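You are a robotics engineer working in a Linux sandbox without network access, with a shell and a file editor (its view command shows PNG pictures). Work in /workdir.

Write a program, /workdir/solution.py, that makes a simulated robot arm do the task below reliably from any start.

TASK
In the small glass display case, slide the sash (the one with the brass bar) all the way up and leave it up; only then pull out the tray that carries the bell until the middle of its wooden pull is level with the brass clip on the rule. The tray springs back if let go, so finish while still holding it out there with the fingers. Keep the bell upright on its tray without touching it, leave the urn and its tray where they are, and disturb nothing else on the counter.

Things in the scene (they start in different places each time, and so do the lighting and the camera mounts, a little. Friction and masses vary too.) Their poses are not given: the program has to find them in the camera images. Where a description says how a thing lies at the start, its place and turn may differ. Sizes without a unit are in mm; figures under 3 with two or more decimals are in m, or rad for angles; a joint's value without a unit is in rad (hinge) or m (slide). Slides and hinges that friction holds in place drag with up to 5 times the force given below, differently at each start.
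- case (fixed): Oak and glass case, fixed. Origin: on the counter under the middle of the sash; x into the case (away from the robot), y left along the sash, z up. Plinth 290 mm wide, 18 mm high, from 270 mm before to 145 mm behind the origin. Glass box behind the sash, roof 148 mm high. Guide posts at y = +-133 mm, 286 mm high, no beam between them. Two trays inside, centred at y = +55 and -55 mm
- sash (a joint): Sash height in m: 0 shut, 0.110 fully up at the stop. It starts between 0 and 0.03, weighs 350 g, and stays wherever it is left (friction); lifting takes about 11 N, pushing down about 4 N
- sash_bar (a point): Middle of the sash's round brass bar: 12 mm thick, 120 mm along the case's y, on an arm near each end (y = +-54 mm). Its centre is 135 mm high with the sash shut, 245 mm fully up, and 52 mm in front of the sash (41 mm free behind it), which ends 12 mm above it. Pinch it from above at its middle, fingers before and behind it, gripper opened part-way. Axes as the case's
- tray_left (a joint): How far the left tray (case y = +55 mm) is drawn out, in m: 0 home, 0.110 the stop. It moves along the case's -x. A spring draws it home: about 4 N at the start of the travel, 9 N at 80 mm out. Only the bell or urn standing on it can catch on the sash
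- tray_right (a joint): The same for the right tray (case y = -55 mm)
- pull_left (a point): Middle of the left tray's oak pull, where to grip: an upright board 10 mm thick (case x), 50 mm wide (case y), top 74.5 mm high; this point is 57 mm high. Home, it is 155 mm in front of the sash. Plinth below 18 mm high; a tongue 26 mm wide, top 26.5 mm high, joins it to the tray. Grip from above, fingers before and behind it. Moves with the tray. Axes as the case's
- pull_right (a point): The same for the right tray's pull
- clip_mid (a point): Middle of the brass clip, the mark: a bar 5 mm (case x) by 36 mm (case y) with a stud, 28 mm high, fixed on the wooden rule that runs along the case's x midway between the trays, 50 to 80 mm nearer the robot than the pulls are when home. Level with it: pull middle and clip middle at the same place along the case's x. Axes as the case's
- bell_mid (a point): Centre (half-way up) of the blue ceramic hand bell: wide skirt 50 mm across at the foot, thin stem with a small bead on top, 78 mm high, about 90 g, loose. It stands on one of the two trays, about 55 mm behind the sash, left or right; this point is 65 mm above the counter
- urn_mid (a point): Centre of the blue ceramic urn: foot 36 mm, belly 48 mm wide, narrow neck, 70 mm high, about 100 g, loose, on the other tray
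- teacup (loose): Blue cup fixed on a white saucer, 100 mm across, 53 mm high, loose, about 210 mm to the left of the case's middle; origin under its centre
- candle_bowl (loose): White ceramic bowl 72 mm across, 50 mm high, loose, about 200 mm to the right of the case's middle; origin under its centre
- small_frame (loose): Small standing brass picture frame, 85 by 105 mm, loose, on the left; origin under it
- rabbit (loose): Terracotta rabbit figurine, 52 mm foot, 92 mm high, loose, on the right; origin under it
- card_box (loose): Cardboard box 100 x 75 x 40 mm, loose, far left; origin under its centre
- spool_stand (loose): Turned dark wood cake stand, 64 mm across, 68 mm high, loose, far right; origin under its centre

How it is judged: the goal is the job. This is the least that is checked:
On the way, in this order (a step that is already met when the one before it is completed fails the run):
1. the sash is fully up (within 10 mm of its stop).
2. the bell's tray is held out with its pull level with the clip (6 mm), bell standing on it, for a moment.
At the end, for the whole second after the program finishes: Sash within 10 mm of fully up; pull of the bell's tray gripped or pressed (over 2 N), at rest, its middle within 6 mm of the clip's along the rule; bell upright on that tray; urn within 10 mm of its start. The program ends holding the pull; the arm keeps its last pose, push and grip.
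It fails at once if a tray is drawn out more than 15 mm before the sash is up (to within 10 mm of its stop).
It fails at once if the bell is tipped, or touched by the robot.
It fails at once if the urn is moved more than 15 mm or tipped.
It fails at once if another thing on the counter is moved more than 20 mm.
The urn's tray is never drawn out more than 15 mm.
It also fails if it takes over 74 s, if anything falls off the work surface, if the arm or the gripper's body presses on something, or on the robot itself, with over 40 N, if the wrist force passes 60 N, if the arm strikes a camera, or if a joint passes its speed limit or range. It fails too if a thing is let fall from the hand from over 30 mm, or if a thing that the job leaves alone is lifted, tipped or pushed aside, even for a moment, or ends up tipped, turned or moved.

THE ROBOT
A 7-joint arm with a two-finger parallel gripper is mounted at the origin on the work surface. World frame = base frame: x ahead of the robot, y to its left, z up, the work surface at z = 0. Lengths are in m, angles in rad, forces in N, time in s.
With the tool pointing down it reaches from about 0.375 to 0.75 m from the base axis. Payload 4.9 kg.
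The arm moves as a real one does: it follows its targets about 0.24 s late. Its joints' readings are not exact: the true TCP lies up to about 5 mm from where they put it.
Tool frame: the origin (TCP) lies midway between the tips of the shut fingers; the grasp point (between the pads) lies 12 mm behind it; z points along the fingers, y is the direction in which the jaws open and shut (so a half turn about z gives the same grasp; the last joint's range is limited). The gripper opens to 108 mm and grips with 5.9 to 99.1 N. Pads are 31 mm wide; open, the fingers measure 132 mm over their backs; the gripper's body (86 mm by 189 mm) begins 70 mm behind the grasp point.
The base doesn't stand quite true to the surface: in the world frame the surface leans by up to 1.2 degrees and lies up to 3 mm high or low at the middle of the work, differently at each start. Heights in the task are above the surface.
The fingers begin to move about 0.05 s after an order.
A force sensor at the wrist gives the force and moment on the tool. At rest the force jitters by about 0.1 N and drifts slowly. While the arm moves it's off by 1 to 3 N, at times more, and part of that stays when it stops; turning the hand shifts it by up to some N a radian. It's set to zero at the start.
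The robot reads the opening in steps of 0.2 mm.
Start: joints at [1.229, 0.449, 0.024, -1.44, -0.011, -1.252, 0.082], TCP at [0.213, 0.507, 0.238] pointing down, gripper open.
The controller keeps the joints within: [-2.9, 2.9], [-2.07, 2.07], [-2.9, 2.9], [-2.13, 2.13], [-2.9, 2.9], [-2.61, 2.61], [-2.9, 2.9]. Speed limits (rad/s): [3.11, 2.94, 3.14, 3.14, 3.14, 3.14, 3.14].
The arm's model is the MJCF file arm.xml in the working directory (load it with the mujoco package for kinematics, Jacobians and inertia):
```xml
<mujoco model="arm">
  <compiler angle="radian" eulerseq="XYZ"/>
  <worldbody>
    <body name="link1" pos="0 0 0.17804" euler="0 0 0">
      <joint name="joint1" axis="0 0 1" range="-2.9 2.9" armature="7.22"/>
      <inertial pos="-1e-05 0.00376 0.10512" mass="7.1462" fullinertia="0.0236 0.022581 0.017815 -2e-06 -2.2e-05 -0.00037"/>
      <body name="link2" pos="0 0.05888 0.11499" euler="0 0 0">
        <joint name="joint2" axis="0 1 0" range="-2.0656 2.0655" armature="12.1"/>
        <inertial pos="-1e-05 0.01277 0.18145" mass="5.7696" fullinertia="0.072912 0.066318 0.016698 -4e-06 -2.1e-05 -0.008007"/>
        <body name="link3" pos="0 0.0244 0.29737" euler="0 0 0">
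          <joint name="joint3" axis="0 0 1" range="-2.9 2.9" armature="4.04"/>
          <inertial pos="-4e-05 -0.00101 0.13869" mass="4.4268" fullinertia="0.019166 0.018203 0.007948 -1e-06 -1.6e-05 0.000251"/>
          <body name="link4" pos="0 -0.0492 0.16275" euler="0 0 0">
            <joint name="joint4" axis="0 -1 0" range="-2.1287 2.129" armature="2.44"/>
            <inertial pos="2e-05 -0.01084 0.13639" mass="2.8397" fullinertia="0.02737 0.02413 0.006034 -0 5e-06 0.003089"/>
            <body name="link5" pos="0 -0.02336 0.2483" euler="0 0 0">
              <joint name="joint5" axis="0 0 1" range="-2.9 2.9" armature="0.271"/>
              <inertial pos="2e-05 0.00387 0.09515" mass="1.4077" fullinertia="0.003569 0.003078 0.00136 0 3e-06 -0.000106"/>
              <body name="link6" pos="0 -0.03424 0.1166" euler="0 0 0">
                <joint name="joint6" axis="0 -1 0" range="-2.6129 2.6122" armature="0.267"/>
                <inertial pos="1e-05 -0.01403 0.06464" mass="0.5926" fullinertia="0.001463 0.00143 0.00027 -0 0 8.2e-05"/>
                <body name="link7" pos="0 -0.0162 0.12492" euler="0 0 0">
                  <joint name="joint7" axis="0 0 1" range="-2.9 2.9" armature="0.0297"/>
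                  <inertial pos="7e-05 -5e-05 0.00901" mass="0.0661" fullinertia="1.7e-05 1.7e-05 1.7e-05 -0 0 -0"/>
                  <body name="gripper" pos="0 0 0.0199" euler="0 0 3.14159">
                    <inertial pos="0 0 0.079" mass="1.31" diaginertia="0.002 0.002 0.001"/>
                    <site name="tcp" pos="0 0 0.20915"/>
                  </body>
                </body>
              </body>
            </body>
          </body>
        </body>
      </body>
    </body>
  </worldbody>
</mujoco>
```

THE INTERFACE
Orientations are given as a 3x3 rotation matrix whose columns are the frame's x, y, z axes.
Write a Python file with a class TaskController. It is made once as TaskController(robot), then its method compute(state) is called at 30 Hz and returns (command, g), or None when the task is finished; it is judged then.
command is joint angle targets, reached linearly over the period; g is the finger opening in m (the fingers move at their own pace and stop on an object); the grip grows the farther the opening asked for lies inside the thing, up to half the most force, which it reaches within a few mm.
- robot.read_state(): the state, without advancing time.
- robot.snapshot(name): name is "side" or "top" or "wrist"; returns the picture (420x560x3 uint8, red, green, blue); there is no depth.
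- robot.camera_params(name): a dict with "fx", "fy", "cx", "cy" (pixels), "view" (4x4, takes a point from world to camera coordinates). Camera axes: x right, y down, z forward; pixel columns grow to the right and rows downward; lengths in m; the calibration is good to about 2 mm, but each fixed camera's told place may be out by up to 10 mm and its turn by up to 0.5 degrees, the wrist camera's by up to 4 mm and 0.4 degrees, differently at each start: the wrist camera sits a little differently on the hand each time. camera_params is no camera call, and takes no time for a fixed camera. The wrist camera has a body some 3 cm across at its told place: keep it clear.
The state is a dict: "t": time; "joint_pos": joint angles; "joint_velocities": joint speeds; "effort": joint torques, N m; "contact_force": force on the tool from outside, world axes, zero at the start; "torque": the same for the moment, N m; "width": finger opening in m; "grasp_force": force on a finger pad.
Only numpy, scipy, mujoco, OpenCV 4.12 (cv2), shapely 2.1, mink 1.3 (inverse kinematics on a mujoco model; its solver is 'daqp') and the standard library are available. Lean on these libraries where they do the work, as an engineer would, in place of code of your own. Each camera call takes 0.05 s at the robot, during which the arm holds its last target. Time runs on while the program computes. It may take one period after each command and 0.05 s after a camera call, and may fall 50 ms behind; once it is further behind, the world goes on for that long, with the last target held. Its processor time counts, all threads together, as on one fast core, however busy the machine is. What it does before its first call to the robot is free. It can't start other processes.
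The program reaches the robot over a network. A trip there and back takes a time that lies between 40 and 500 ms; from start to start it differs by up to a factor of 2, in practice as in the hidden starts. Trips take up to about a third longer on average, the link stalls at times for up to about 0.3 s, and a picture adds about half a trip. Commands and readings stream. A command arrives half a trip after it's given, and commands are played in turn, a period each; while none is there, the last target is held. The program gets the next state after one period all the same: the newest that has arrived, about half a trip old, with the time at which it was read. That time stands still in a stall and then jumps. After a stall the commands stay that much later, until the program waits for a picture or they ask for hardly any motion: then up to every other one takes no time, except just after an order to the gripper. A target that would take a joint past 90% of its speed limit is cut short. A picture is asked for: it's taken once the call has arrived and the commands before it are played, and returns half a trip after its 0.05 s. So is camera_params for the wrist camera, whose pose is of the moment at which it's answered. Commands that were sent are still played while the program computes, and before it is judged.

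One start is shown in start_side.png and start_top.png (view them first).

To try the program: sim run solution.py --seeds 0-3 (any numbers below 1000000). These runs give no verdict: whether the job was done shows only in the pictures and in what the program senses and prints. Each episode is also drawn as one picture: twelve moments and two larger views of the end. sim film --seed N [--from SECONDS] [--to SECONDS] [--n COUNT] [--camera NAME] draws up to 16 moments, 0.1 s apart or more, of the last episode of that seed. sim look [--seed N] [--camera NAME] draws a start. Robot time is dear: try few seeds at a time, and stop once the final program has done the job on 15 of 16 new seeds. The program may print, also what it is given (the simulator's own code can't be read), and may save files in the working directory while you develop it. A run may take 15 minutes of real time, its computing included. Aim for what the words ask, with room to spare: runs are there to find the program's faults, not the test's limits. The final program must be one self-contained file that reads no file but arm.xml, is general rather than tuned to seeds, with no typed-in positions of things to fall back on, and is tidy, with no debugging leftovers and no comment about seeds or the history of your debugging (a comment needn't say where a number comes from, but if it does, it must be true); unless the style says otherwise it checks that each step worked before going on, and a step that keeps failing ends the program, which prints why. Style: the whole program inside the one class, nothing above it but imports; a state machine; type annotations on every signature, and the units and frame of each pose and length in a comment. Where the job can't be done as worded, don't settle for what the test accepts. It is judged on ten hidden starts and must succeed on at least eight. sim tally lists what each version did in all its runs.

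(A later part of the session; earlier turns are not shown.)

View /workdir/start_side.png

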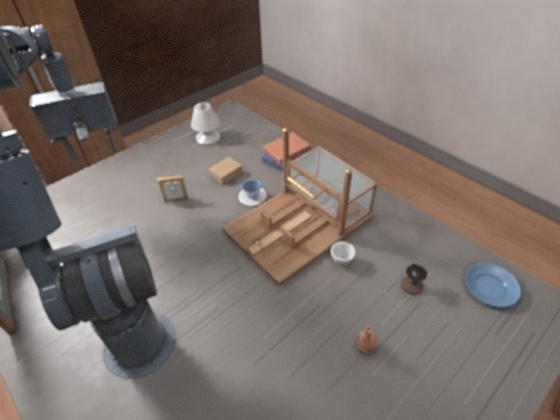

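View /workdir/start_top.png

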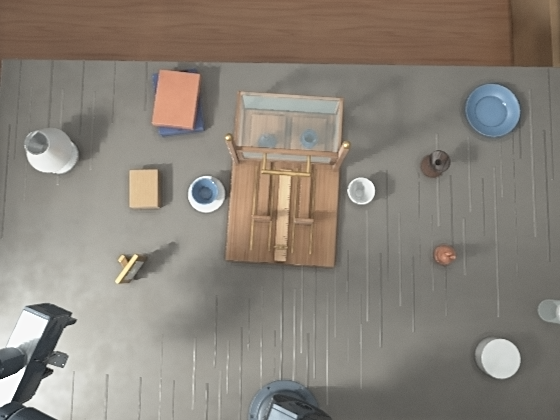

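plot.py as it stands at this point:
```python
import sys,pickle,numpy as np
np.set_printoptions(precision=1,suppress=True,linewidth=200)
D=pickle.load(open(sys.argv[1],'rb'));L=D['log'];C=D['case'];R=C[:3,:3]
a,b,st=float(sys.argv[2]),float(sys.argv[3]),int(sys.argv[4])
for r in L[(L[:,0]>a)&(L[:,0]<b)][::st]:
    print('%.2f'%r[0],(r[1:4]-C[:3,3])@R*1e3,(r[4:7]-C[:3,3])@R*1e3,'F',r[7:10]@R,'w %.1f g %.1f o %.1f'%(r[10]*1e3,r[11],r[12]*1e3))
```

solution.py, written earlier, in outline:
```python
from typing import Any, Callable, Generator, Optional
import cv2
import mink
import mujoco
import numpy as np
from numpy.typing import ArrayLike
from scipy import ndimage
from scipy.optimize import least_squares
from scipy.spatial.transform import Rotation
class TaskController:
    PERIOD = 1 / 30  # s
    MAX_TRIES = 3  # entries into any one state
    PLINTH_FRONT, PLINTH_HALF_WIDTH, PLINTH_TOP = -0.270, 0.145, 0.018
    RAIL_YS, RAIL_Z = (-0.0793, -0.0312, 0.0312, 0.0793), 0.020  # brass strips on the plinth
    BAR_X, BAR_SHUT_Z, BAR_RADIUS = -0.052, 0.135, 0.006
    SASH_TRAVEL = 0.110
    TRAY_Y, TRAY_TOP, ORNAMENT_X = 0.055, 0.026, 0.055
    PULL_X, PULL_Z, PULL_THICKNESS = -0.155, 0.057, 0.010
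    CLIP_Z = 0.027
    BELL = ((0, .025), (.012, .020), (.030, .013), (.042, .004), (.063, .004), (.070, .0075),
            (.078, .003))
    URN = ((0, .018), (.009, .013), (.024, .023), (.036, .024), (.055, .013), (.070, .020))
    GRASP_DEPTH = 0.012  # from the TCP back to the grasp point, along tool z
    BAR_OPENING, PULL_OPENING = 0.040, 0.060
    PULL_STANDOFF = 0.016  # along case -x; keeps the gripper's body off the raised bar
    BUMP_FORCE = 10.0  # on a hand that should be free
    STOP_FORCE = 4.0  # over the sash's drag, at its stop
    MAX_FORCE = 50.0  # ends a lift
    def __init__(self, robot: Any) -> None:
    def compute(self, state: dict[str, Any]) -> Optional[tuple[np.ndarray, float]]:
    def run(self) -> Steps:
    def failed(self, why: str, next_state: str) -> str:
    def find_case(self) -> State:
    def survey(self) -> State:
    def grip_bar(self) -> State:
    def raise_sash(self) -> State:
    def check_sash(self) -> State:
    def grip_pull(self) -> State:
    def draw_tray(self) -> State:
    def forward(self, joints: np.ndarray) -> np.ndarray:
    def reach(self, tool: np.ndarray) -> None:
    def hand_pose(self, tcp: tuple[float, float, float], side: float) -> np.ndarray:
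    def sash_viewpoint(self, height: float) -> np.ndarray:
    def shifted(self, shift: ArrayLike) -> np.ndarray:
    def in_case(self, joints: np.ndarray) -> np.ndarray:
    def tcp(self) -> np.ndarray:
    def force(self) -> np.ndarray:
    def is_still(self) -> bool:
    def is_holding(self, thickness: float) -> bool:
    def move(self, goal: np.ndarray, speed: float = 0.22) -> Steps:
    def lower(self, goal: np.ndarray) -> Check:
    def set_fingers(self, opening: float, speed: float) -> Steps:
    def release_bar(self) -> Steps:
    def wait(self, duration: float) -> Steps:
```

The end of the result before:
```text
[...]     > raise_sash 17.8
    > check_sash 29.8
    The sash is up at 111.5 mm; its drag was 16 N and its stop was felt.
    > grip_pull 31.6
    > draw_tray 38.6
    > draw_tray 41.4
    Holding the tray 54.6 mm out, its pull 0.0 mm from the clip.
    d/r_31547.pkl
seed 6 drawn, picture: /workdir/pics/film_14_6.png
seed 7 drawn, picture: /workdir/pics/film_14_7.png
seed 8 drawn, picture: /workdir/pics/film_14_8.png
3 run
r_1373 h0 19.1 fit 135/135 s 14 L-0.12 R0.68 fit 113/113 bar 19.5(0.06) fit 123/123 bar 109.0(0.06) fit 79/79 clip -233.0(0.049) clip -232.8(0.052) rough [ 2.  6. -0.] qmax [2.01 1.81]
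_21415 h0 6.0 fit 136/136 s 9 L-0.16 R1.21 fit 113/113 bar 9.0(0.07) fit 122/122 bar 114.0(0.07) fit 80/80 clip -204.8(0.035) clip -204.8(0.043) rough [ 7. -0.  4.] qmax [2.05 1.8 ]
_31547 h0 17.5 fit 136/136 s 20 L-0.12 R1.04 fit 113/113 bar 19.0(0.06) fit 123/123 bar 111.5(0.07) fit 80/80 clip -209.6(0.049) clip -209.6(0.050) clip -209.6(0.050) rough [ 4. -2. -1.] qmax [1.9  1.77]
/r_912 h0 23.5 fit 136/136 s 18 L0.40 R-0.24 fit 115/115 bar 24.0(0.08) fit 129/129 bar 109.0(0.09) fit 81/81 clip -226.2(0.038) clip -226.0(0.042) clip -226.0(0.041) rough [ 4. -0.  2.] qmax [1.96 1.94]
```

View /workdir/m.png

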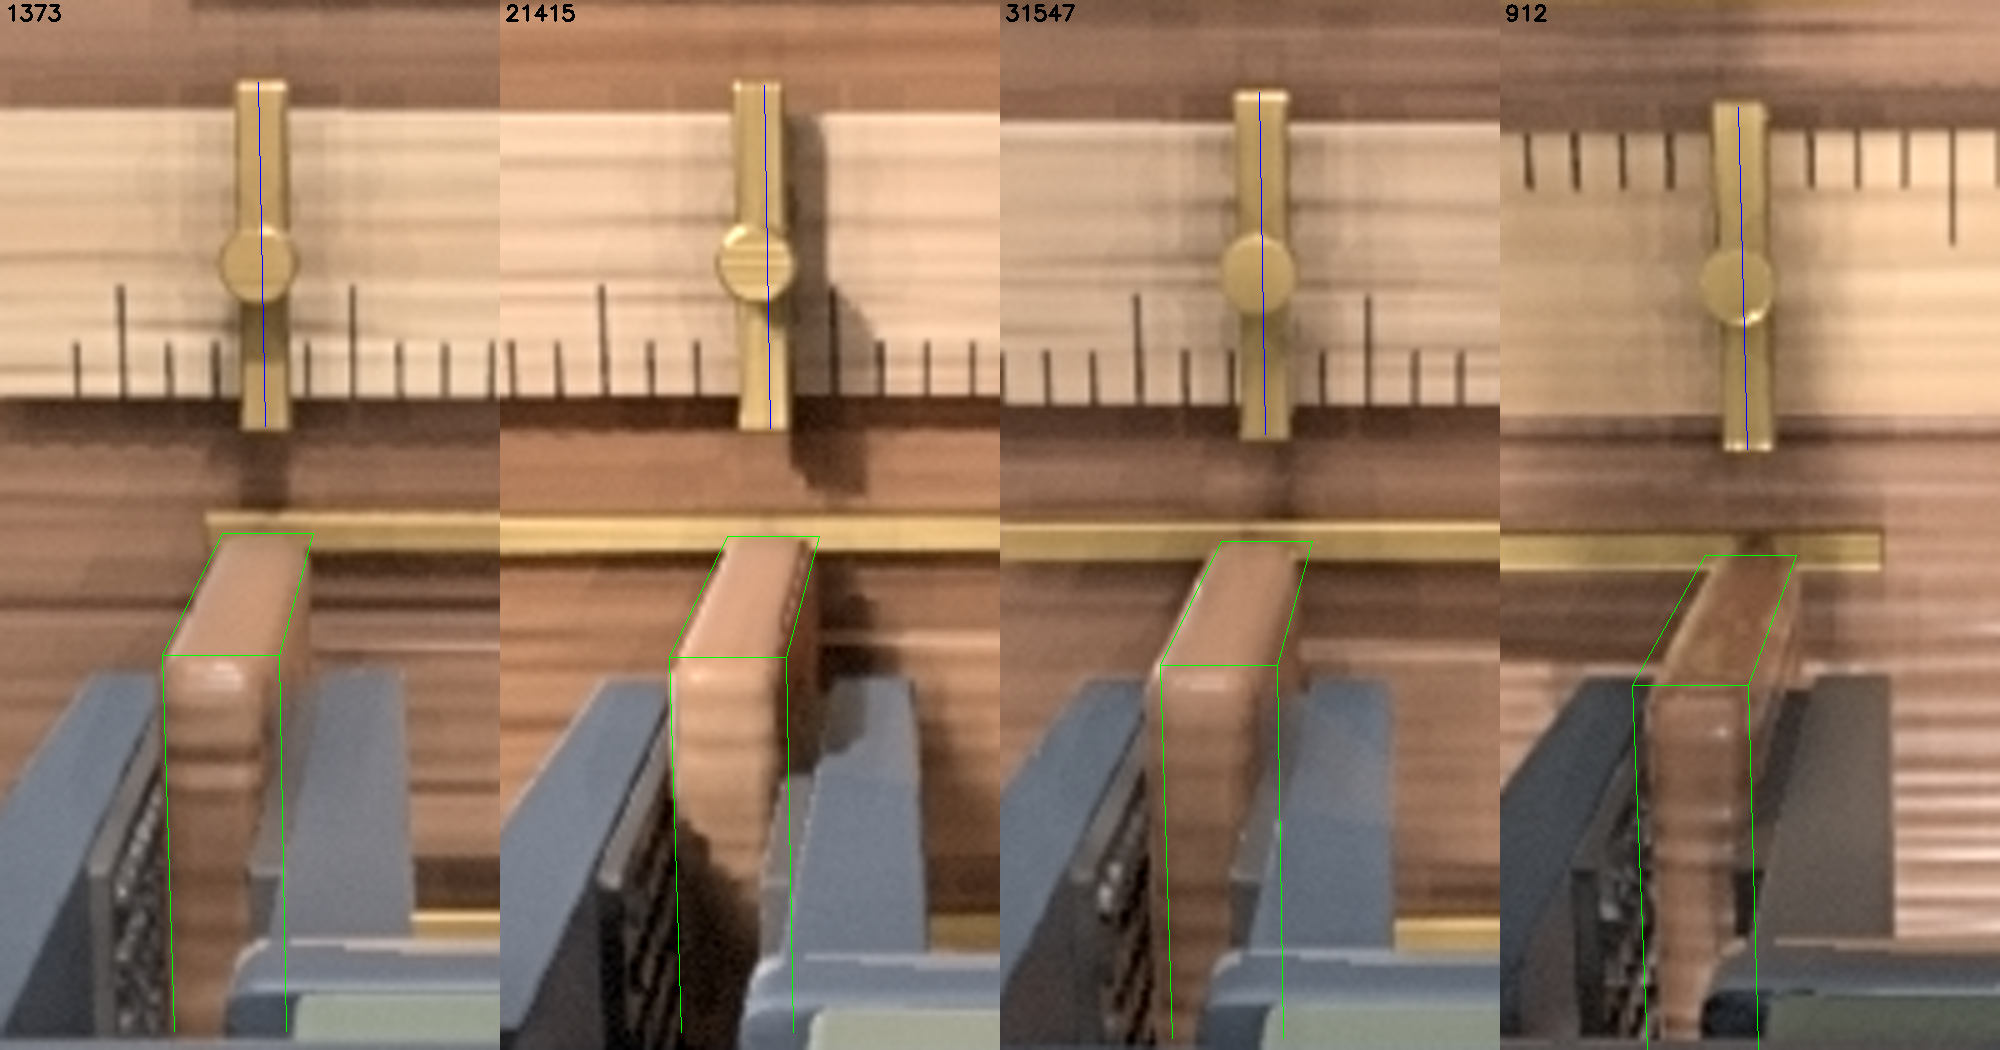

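```bash
cd /workdir; python - <<'E'
import pickle,glob,numpy as np
from solution import TaskController as T
for f in glob.glob('d/r_*')+glob.glob('old/r_*'):
    D=pickle.load(open(f,'rb'));L=D['log'];C=D['case'];k=abs(L[:,19]).argmax()
    print(f,C[:3,3].round(3),np.degrees(np.arctan2(C[1,0],C[0,0])).round(),L[k,0].round(1),L[k,1:4].round(3),np.hypot(*L[k,1:3]).round(3),L[k,16:23].round(2))
c=T(None); c.joints=L[-1,16:23].copy()
for r in np.arange(.44,.36,-.005):
    t=c.forward(L[-1,16:23]); t[:3,3]=[r,0,.045]
    for _ in range(20): c.reach(t)
    print(round(r,3),c.joints.round(3),((c.forward(c.joints)-t)[:3,2:]*1e3).round(1).T.tolist())
E
python plot.py d/r_1373.pkl 20 27 5
```

```text
d/r_31547.pkl [ 0.672 -0.    -0.001] 7.0 43.3 [ 0.47  -0.08   0.045] 0.477 [-0.08  0.56  0.   -1.9  -0.01 -0.68 -1.77]
d/r_21415.pkl [0.63  0.043 0.004] -4.0 41.6 [0.423 0.    0.05 ] 0.423 [ 0.09  0.48 -0.   -2.05  0.01 -0.62 -1.43]
d/r_912.pkl [0.669 0.001 0.002] -7.0 39.3 [0.451 0.083 0.047] 0.459 [ 0.26  0.53 -0.   -1.96  0.02 -0.64  1.94]
d/r_1373.pkl [ 0.66  -0.062 -0.   ] 2.0 40.2 [ 0.429 -0.125  0.04 ] 0.446 [-0.2   0.52 -0.   -2.01  0.01 -0.6  -1.81]
old/r_3816.pkl [ 0.659  0.008 -0.003] -6.0 39.2 [ 0.42  -0.023  0.041] 0.42 [ 0.03  0.49 -0.   -2.07  0.03 -0.58 -1.46]
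old/r_15154.pkl [ 0.678 -0.    -0.001] -11.0 38.0 [ 0.454 -0.014  0.043] 0.454 [ 0.06  0.53 -0.   -1.98  0.   -0.63 -1.33]
old/r_2678.pkl [0.684 0.039 0.004] -13.0 39.8 [0.469 0.03  0.048] 0.47 [ 0.14  0.54 -0.   -1.93  0.01 -0.66 -1.22]
old/r_24331.pkl [ 0.684 -0.005 -0.002] 11.0 37.0 [0.454 0.006 0.045] 0.454 [ 0.1   0.53 -0.   -1.96  0.   -0.65  1.48]
old/r_8359.pkl [ 0.678 -0.04  -0.002] -11.0 35.5 [0.477 0.056 0.044] 0.48 [ 0.2   0.57  0.   -1.88 -0.01 -0.7   1.97]
0.44 [ 0.096  0.515  0.    -1.997 -0.011 -0.641  1.868] [[0.0, -0.0, 0.0], [0.0, -0.0, 0.0]]
0.435 [ 0.097  0.508 -0.    -2.012 -0.011 -0.633  1.87 ] [[-0.0, 0.0, -0.0], [0.0, 0.0, -0.0]]
0.43 [ 0.098  0.501 -0.    -2.026 -0.011 -0.626  1.871] [[-0.0, 0.0, -0.0], [0.0, -0.0, -0.0]]
0.425 [ 0.099  0.494  0.    -2.04  -0.011 -0.619  1.872] [[-0.0, 0.0, -0.0], [-0.0, 0.0, 0.0]]
0.42 [ 0.1    0.487 -0.    -2.055 -0.011 -0.611  1.873] [[-0.0, 0.0, -0.0], [-0.0, -0.0, -0.0]]
0.415 [ 0.101  0.48   0.    -2.069 -0.011 -0.604  1.875] [[-0.0, 0.0, -0.0], [0.0, -0.0, 0.0]]
0.41 [ 0.102  0.473 -0.    -2.083 -0.011 -0.597  1.876] [[-0.0, 0.0, -0.0], [-0.0, -0.0, -0.0]]
0.405 [ 0.104  0.466  0.    -2.097 -0.011 -0.59   1.877] [[-0.0, 0.0, -0.0], [0.0, -0.0, -0.0]]
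0.4 [ 0.105  0.459 -0.    -2.111 -0.011 -0.582  1.879] [[-0.0, 0.0, -0.0], [-0.0, 0.0, 0.0]]
0.395 [ 0.106  0.452  0.    -2.125 -0.011 -0.575  1.88 ] [[-0.0, 0.0, -0.0], [-0.0, -0.0, -0.0]]
0.39 [ 0.135  0.453 -0.035 -2.129  0.017 -0.571  1.853] [[-0.0, 0.0, 0.0], [0.0, 0.0, 0.0]]
0.385 [ 0.173  0.458 -0.082 -2.129  0.056 -0.568  1.817] [[-0.1, 0.0, 0.0], [0.1, 0.0, 0.0]]
0.38 [ 0.211  0.464 -0.129 -2.129  0.095 -0.566  1.779] [[-0.2, 0.0, 0.0], [0.1, 0.0, 0.0]]
0.375 [ 0.248  0.47  -0.175 -2.129  0.136 -0.564  1.74 ] [[-0.2, 0.1, 0.0], [0.2, 0.0, 0.0]]
0.37 [ 0.286  0.478 -0.221 -2.129  0.178 -0.564  1.701] [[-0.3, 0.1, 0.0], [0.2, 0.0, 0.0]]
0.365 [ 0.323  0.486 -0.268 -2.129  0.221 -0.564  1.66 ] [[-0.3, 0.1, 0.0], [0.3, 0.0, 0.0]]
0.36 [ 0.359  0.496 -0.314 -2.129  0.266 -0.565  1.617] [[-0.4, 0.1, 0.0], [0.3, 0.0, 0.0]]
20.02 [-52.5  -0.1 172.5] [-51.8  -0.  192.7] F [ -5.   -3.1 -15.8] w 11.2 g 49.5 o 0.0
20.18 [-52.6  -0.2 178.9] [-51.9  -0.  199.3] F [ -4.5  -4.1 -16.3] w 11.2 g 49.5 o 0.0
20.34 [-52.6  -0.2 185.2] [-51.9  -0.  206. ] F [ -5.2  -3.4 -16.3] w 11.2 g 49.5 o 0.0
20.48 [-52.7  -0.2 190.9] [-52.   -0.1 211.9] F [ -4.4  -3.7 -16.4] w 11.2 g 49.5 o 0.0
20.68 [-52.7  -0.2 198.9] [-52.   -0.1 216.2] F [ -4.8  -4.1 -16.2] w 11.2 g 49.5 o 0.0
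20.85 [-52.8  -0.2 205.5] [-52.1  -0.1 219.1] F [ -4.5  -4.2 -16.2] w 11.2 g 49.5 o 0.0
20.99 [-52.8  -0.2 210.4] [-52.2  -0.1 221.3] F [ -4.6  -3.7 -16.3] w 11.2 g 49.5 o 0.0
21.19 [-52.8  -0.2 215.7] [-52.3  -0.1 222.8] F [ -4.3  -3.6 -16. ] w 11.2 g 49.6 o 0.0
21.33 [-52.9  -0.2 218.4] [-52.3  -0.1 223.8] F [ -4.3  -3.8 -16.2] w 11.2 g 49.5 o 0.0
21.52 [-52.9  -0.2 220.8] [-52.4  -0.1 224.6] F [ -3.5  -3.6 -16. ] w 11.2 g 49.5 o 0.0
21.62 [-52.9  -0.2 221.9] [-52.5  -0.1 225.1] F [ -3.9  -3.9 -16. ] w 11.2 g 49.5 o 0.0
21.86 [-52.9  -0.2 223.6] [-52.5  -0.2 225.5] F [ -3.4  -3.3 -15.7] w 11.2 g 49.5 o 0.0
22.02 [-52.9  -0.2 224.3] [-52.6  -0.2 225.7] F [ -3.9  -3.1 -16.1] w 11.2 g 49.6 o 0.0
22.18 [-52.9  -0.2 225. ] [-52.6  -0.2 226. ] F [ -4.1  -3.1 -16. ] w 11.2 g 49.6 o 0.0
22.35 [-52.9  -0.2 225.4] [-52.7  -0.2 226.2] F [ -4.3  -2.6 -15.7] w 11.2 g 49.5 o 0.0
22.52 [-52.9  -0.2 225.7] [-52.7  -0.2 226.5] F [ -4.5  -2.5 -15.7] w 11.2 g 49.5 o 0.0
22.69 [-52.9  -0.2 226. ] [-52.7  -0.2 226.7] F [ -4.5  -2.6 -15.7] w 11.2 g 49.5 o 0.0
22.86 [-52.9  -0.2 226.3] [-52.7  -0.2 227. ] F [ -4.2  -2.4 -16. ] w 11.2 g 49.5 o 0.0
22.98 [-52.9  -0.2 226.4] [-52.8  -0.2 227.2] F [ -4.2  -2.4 -15.8] w 11.2 g 49.5 o 0.0
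23.13 [-52.9  -0.2 226.7] [-52.8  -0.2 227.5] F [ -4.2  -2.4 -15.9] w 11.2 g 49.6 o 0.0
23.32 [-52.9  -0.2 227. ] [-52.8  -0.2 227.7] F [ -3.9  -2.4 -15.9] w 11.2 g 49.6 o 0.0
23.52 [-52.9  -0.2 227.2] [-52.8  -0.2 228. ] F [ -4.   -2.5 -16.1] w 11.2 g 49.6 o 0.0
23.65 [-52.9  -0.2 227.4] [-52.8  -0.2 228.2] F [ -3.9  -2.4 -16.1] w 11.2 g 49.6 o 0.0
23.82 [-52.9  -0.2 227.7] [-52.8  -0.2 228.5] F [ -4.2  -2.3 -16. ] w 11.2 g 49.5 o 0.0
24.00 [-52.9  -0.2 228. ] [-52.8  -0.2 228.7] F [ -4.2  -2.4 -15.9] w 11.2 g 49.6 o 0.0
24.16 [-52.9  -0.2 228.2] [-52.8  -0.2 229. ] F [ -4.3  -2.5 -16.1] w 11.2 g 49.6 o 0.0
24.32 [-52.9  -0.2 228.5] [-52.8  -0.2 229.2] F [ -4.4  -2.2 -15.9] w 11.2 g 49.6 o 0.0
24.52 [-52.9  -0.2 228.8] [-52.9  -0.2 229.5] F [ -4.3  -2.4 -15.9] w 11.2 g 49.6 o 0.0
24.68 [-52.9  -0.2 229. ] [-52.9  -0.2 229.7] F [ -4.4  -2.4 -15.9] w 11.2 g 49.5 o 0.0
24.85 [-52.9  -0.2 229.3] [-52.9  -0.2 230. ] F [ -4.4  -2.4 -16. ] w 11.2 g 49.6 o 0.0
25.00 [-52.9  -0.2 229.5] [-52.9  -0.2 230.2] F [ -4.5  -2.3 -16. ] w 11.2 g 49.6 o 0.0
25.18 [-52.9  -0.3 229.7] [-52.9  -0.2 230.5] F [ -4.5  -2.2 -16. ] w 11.2 g 49.5 o 0.0
25.33 [-52.9  -0.2 230. ] [-52.9  -0.2 230.7] F [ -4.4  -2.4 -15.9] w 11.2 g 49.6 o 0.0
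25.50 [-52.9  -0.3 230.2] [-52.9  -0.2 231. ] F [ -4.5  -2.4 -16.1] w 11.2 g 49.6 o 0.0
25.68 [-52.9  -0.3 230.5] [-52.9  -0.2 231.2] F [ -4.5  -2.5 -16. ] w 11.2 g 49.6 o 0.0
25.84 [-52.9  -0.3 230.7] [-52.9  -0.2 231.5] F [ -4.1  -2.4 -17.8] w 11.2 g 49.5 o 0.0
26.02 [-52.9  -0.2 230.7] [-52.9  -0.2 230.7] F [ -3.4  -3.1 -21.8] w 11.2 g 49.6 o 40.0
26.17 [-52.9  -0.2 230.7] [-52.9  -0.2 230.7] F [ -2.2  -3.6 -26.3] w 11.2 g 49.6 o 40.0
26.34 [-52.7  -0.2 231.3] [-52.9  -0.2 230.7] F [-0.9  0.4  0.2] w 12.8 g 0.0 o 40.0
26.52 [-50.6  -0.3 234.4] [-52.9  -0.2 230.7] F [-0.1  0.1 -0.5] w 33.1 g 0.0 o 40.0
26.68 [-51.8  -0.2 233.1] [-52.9  -0.2 230.7] F [-0.   0.2 -0.5] w 39.7 g 0.0 o 40.0
26.86 [-52.4  -0.1 231.6] [-52.9  -0.2 231.1] F [-0.2 -0.2 -0.5] w 40.0 g 0.0 o 40.0
26.98 [-52.7  -0.1 231.1] [-52.8  -0.2 241.2] F [ 0.1 -0.3 -0.5] w 40.0 g 0.0 o 40.0
```

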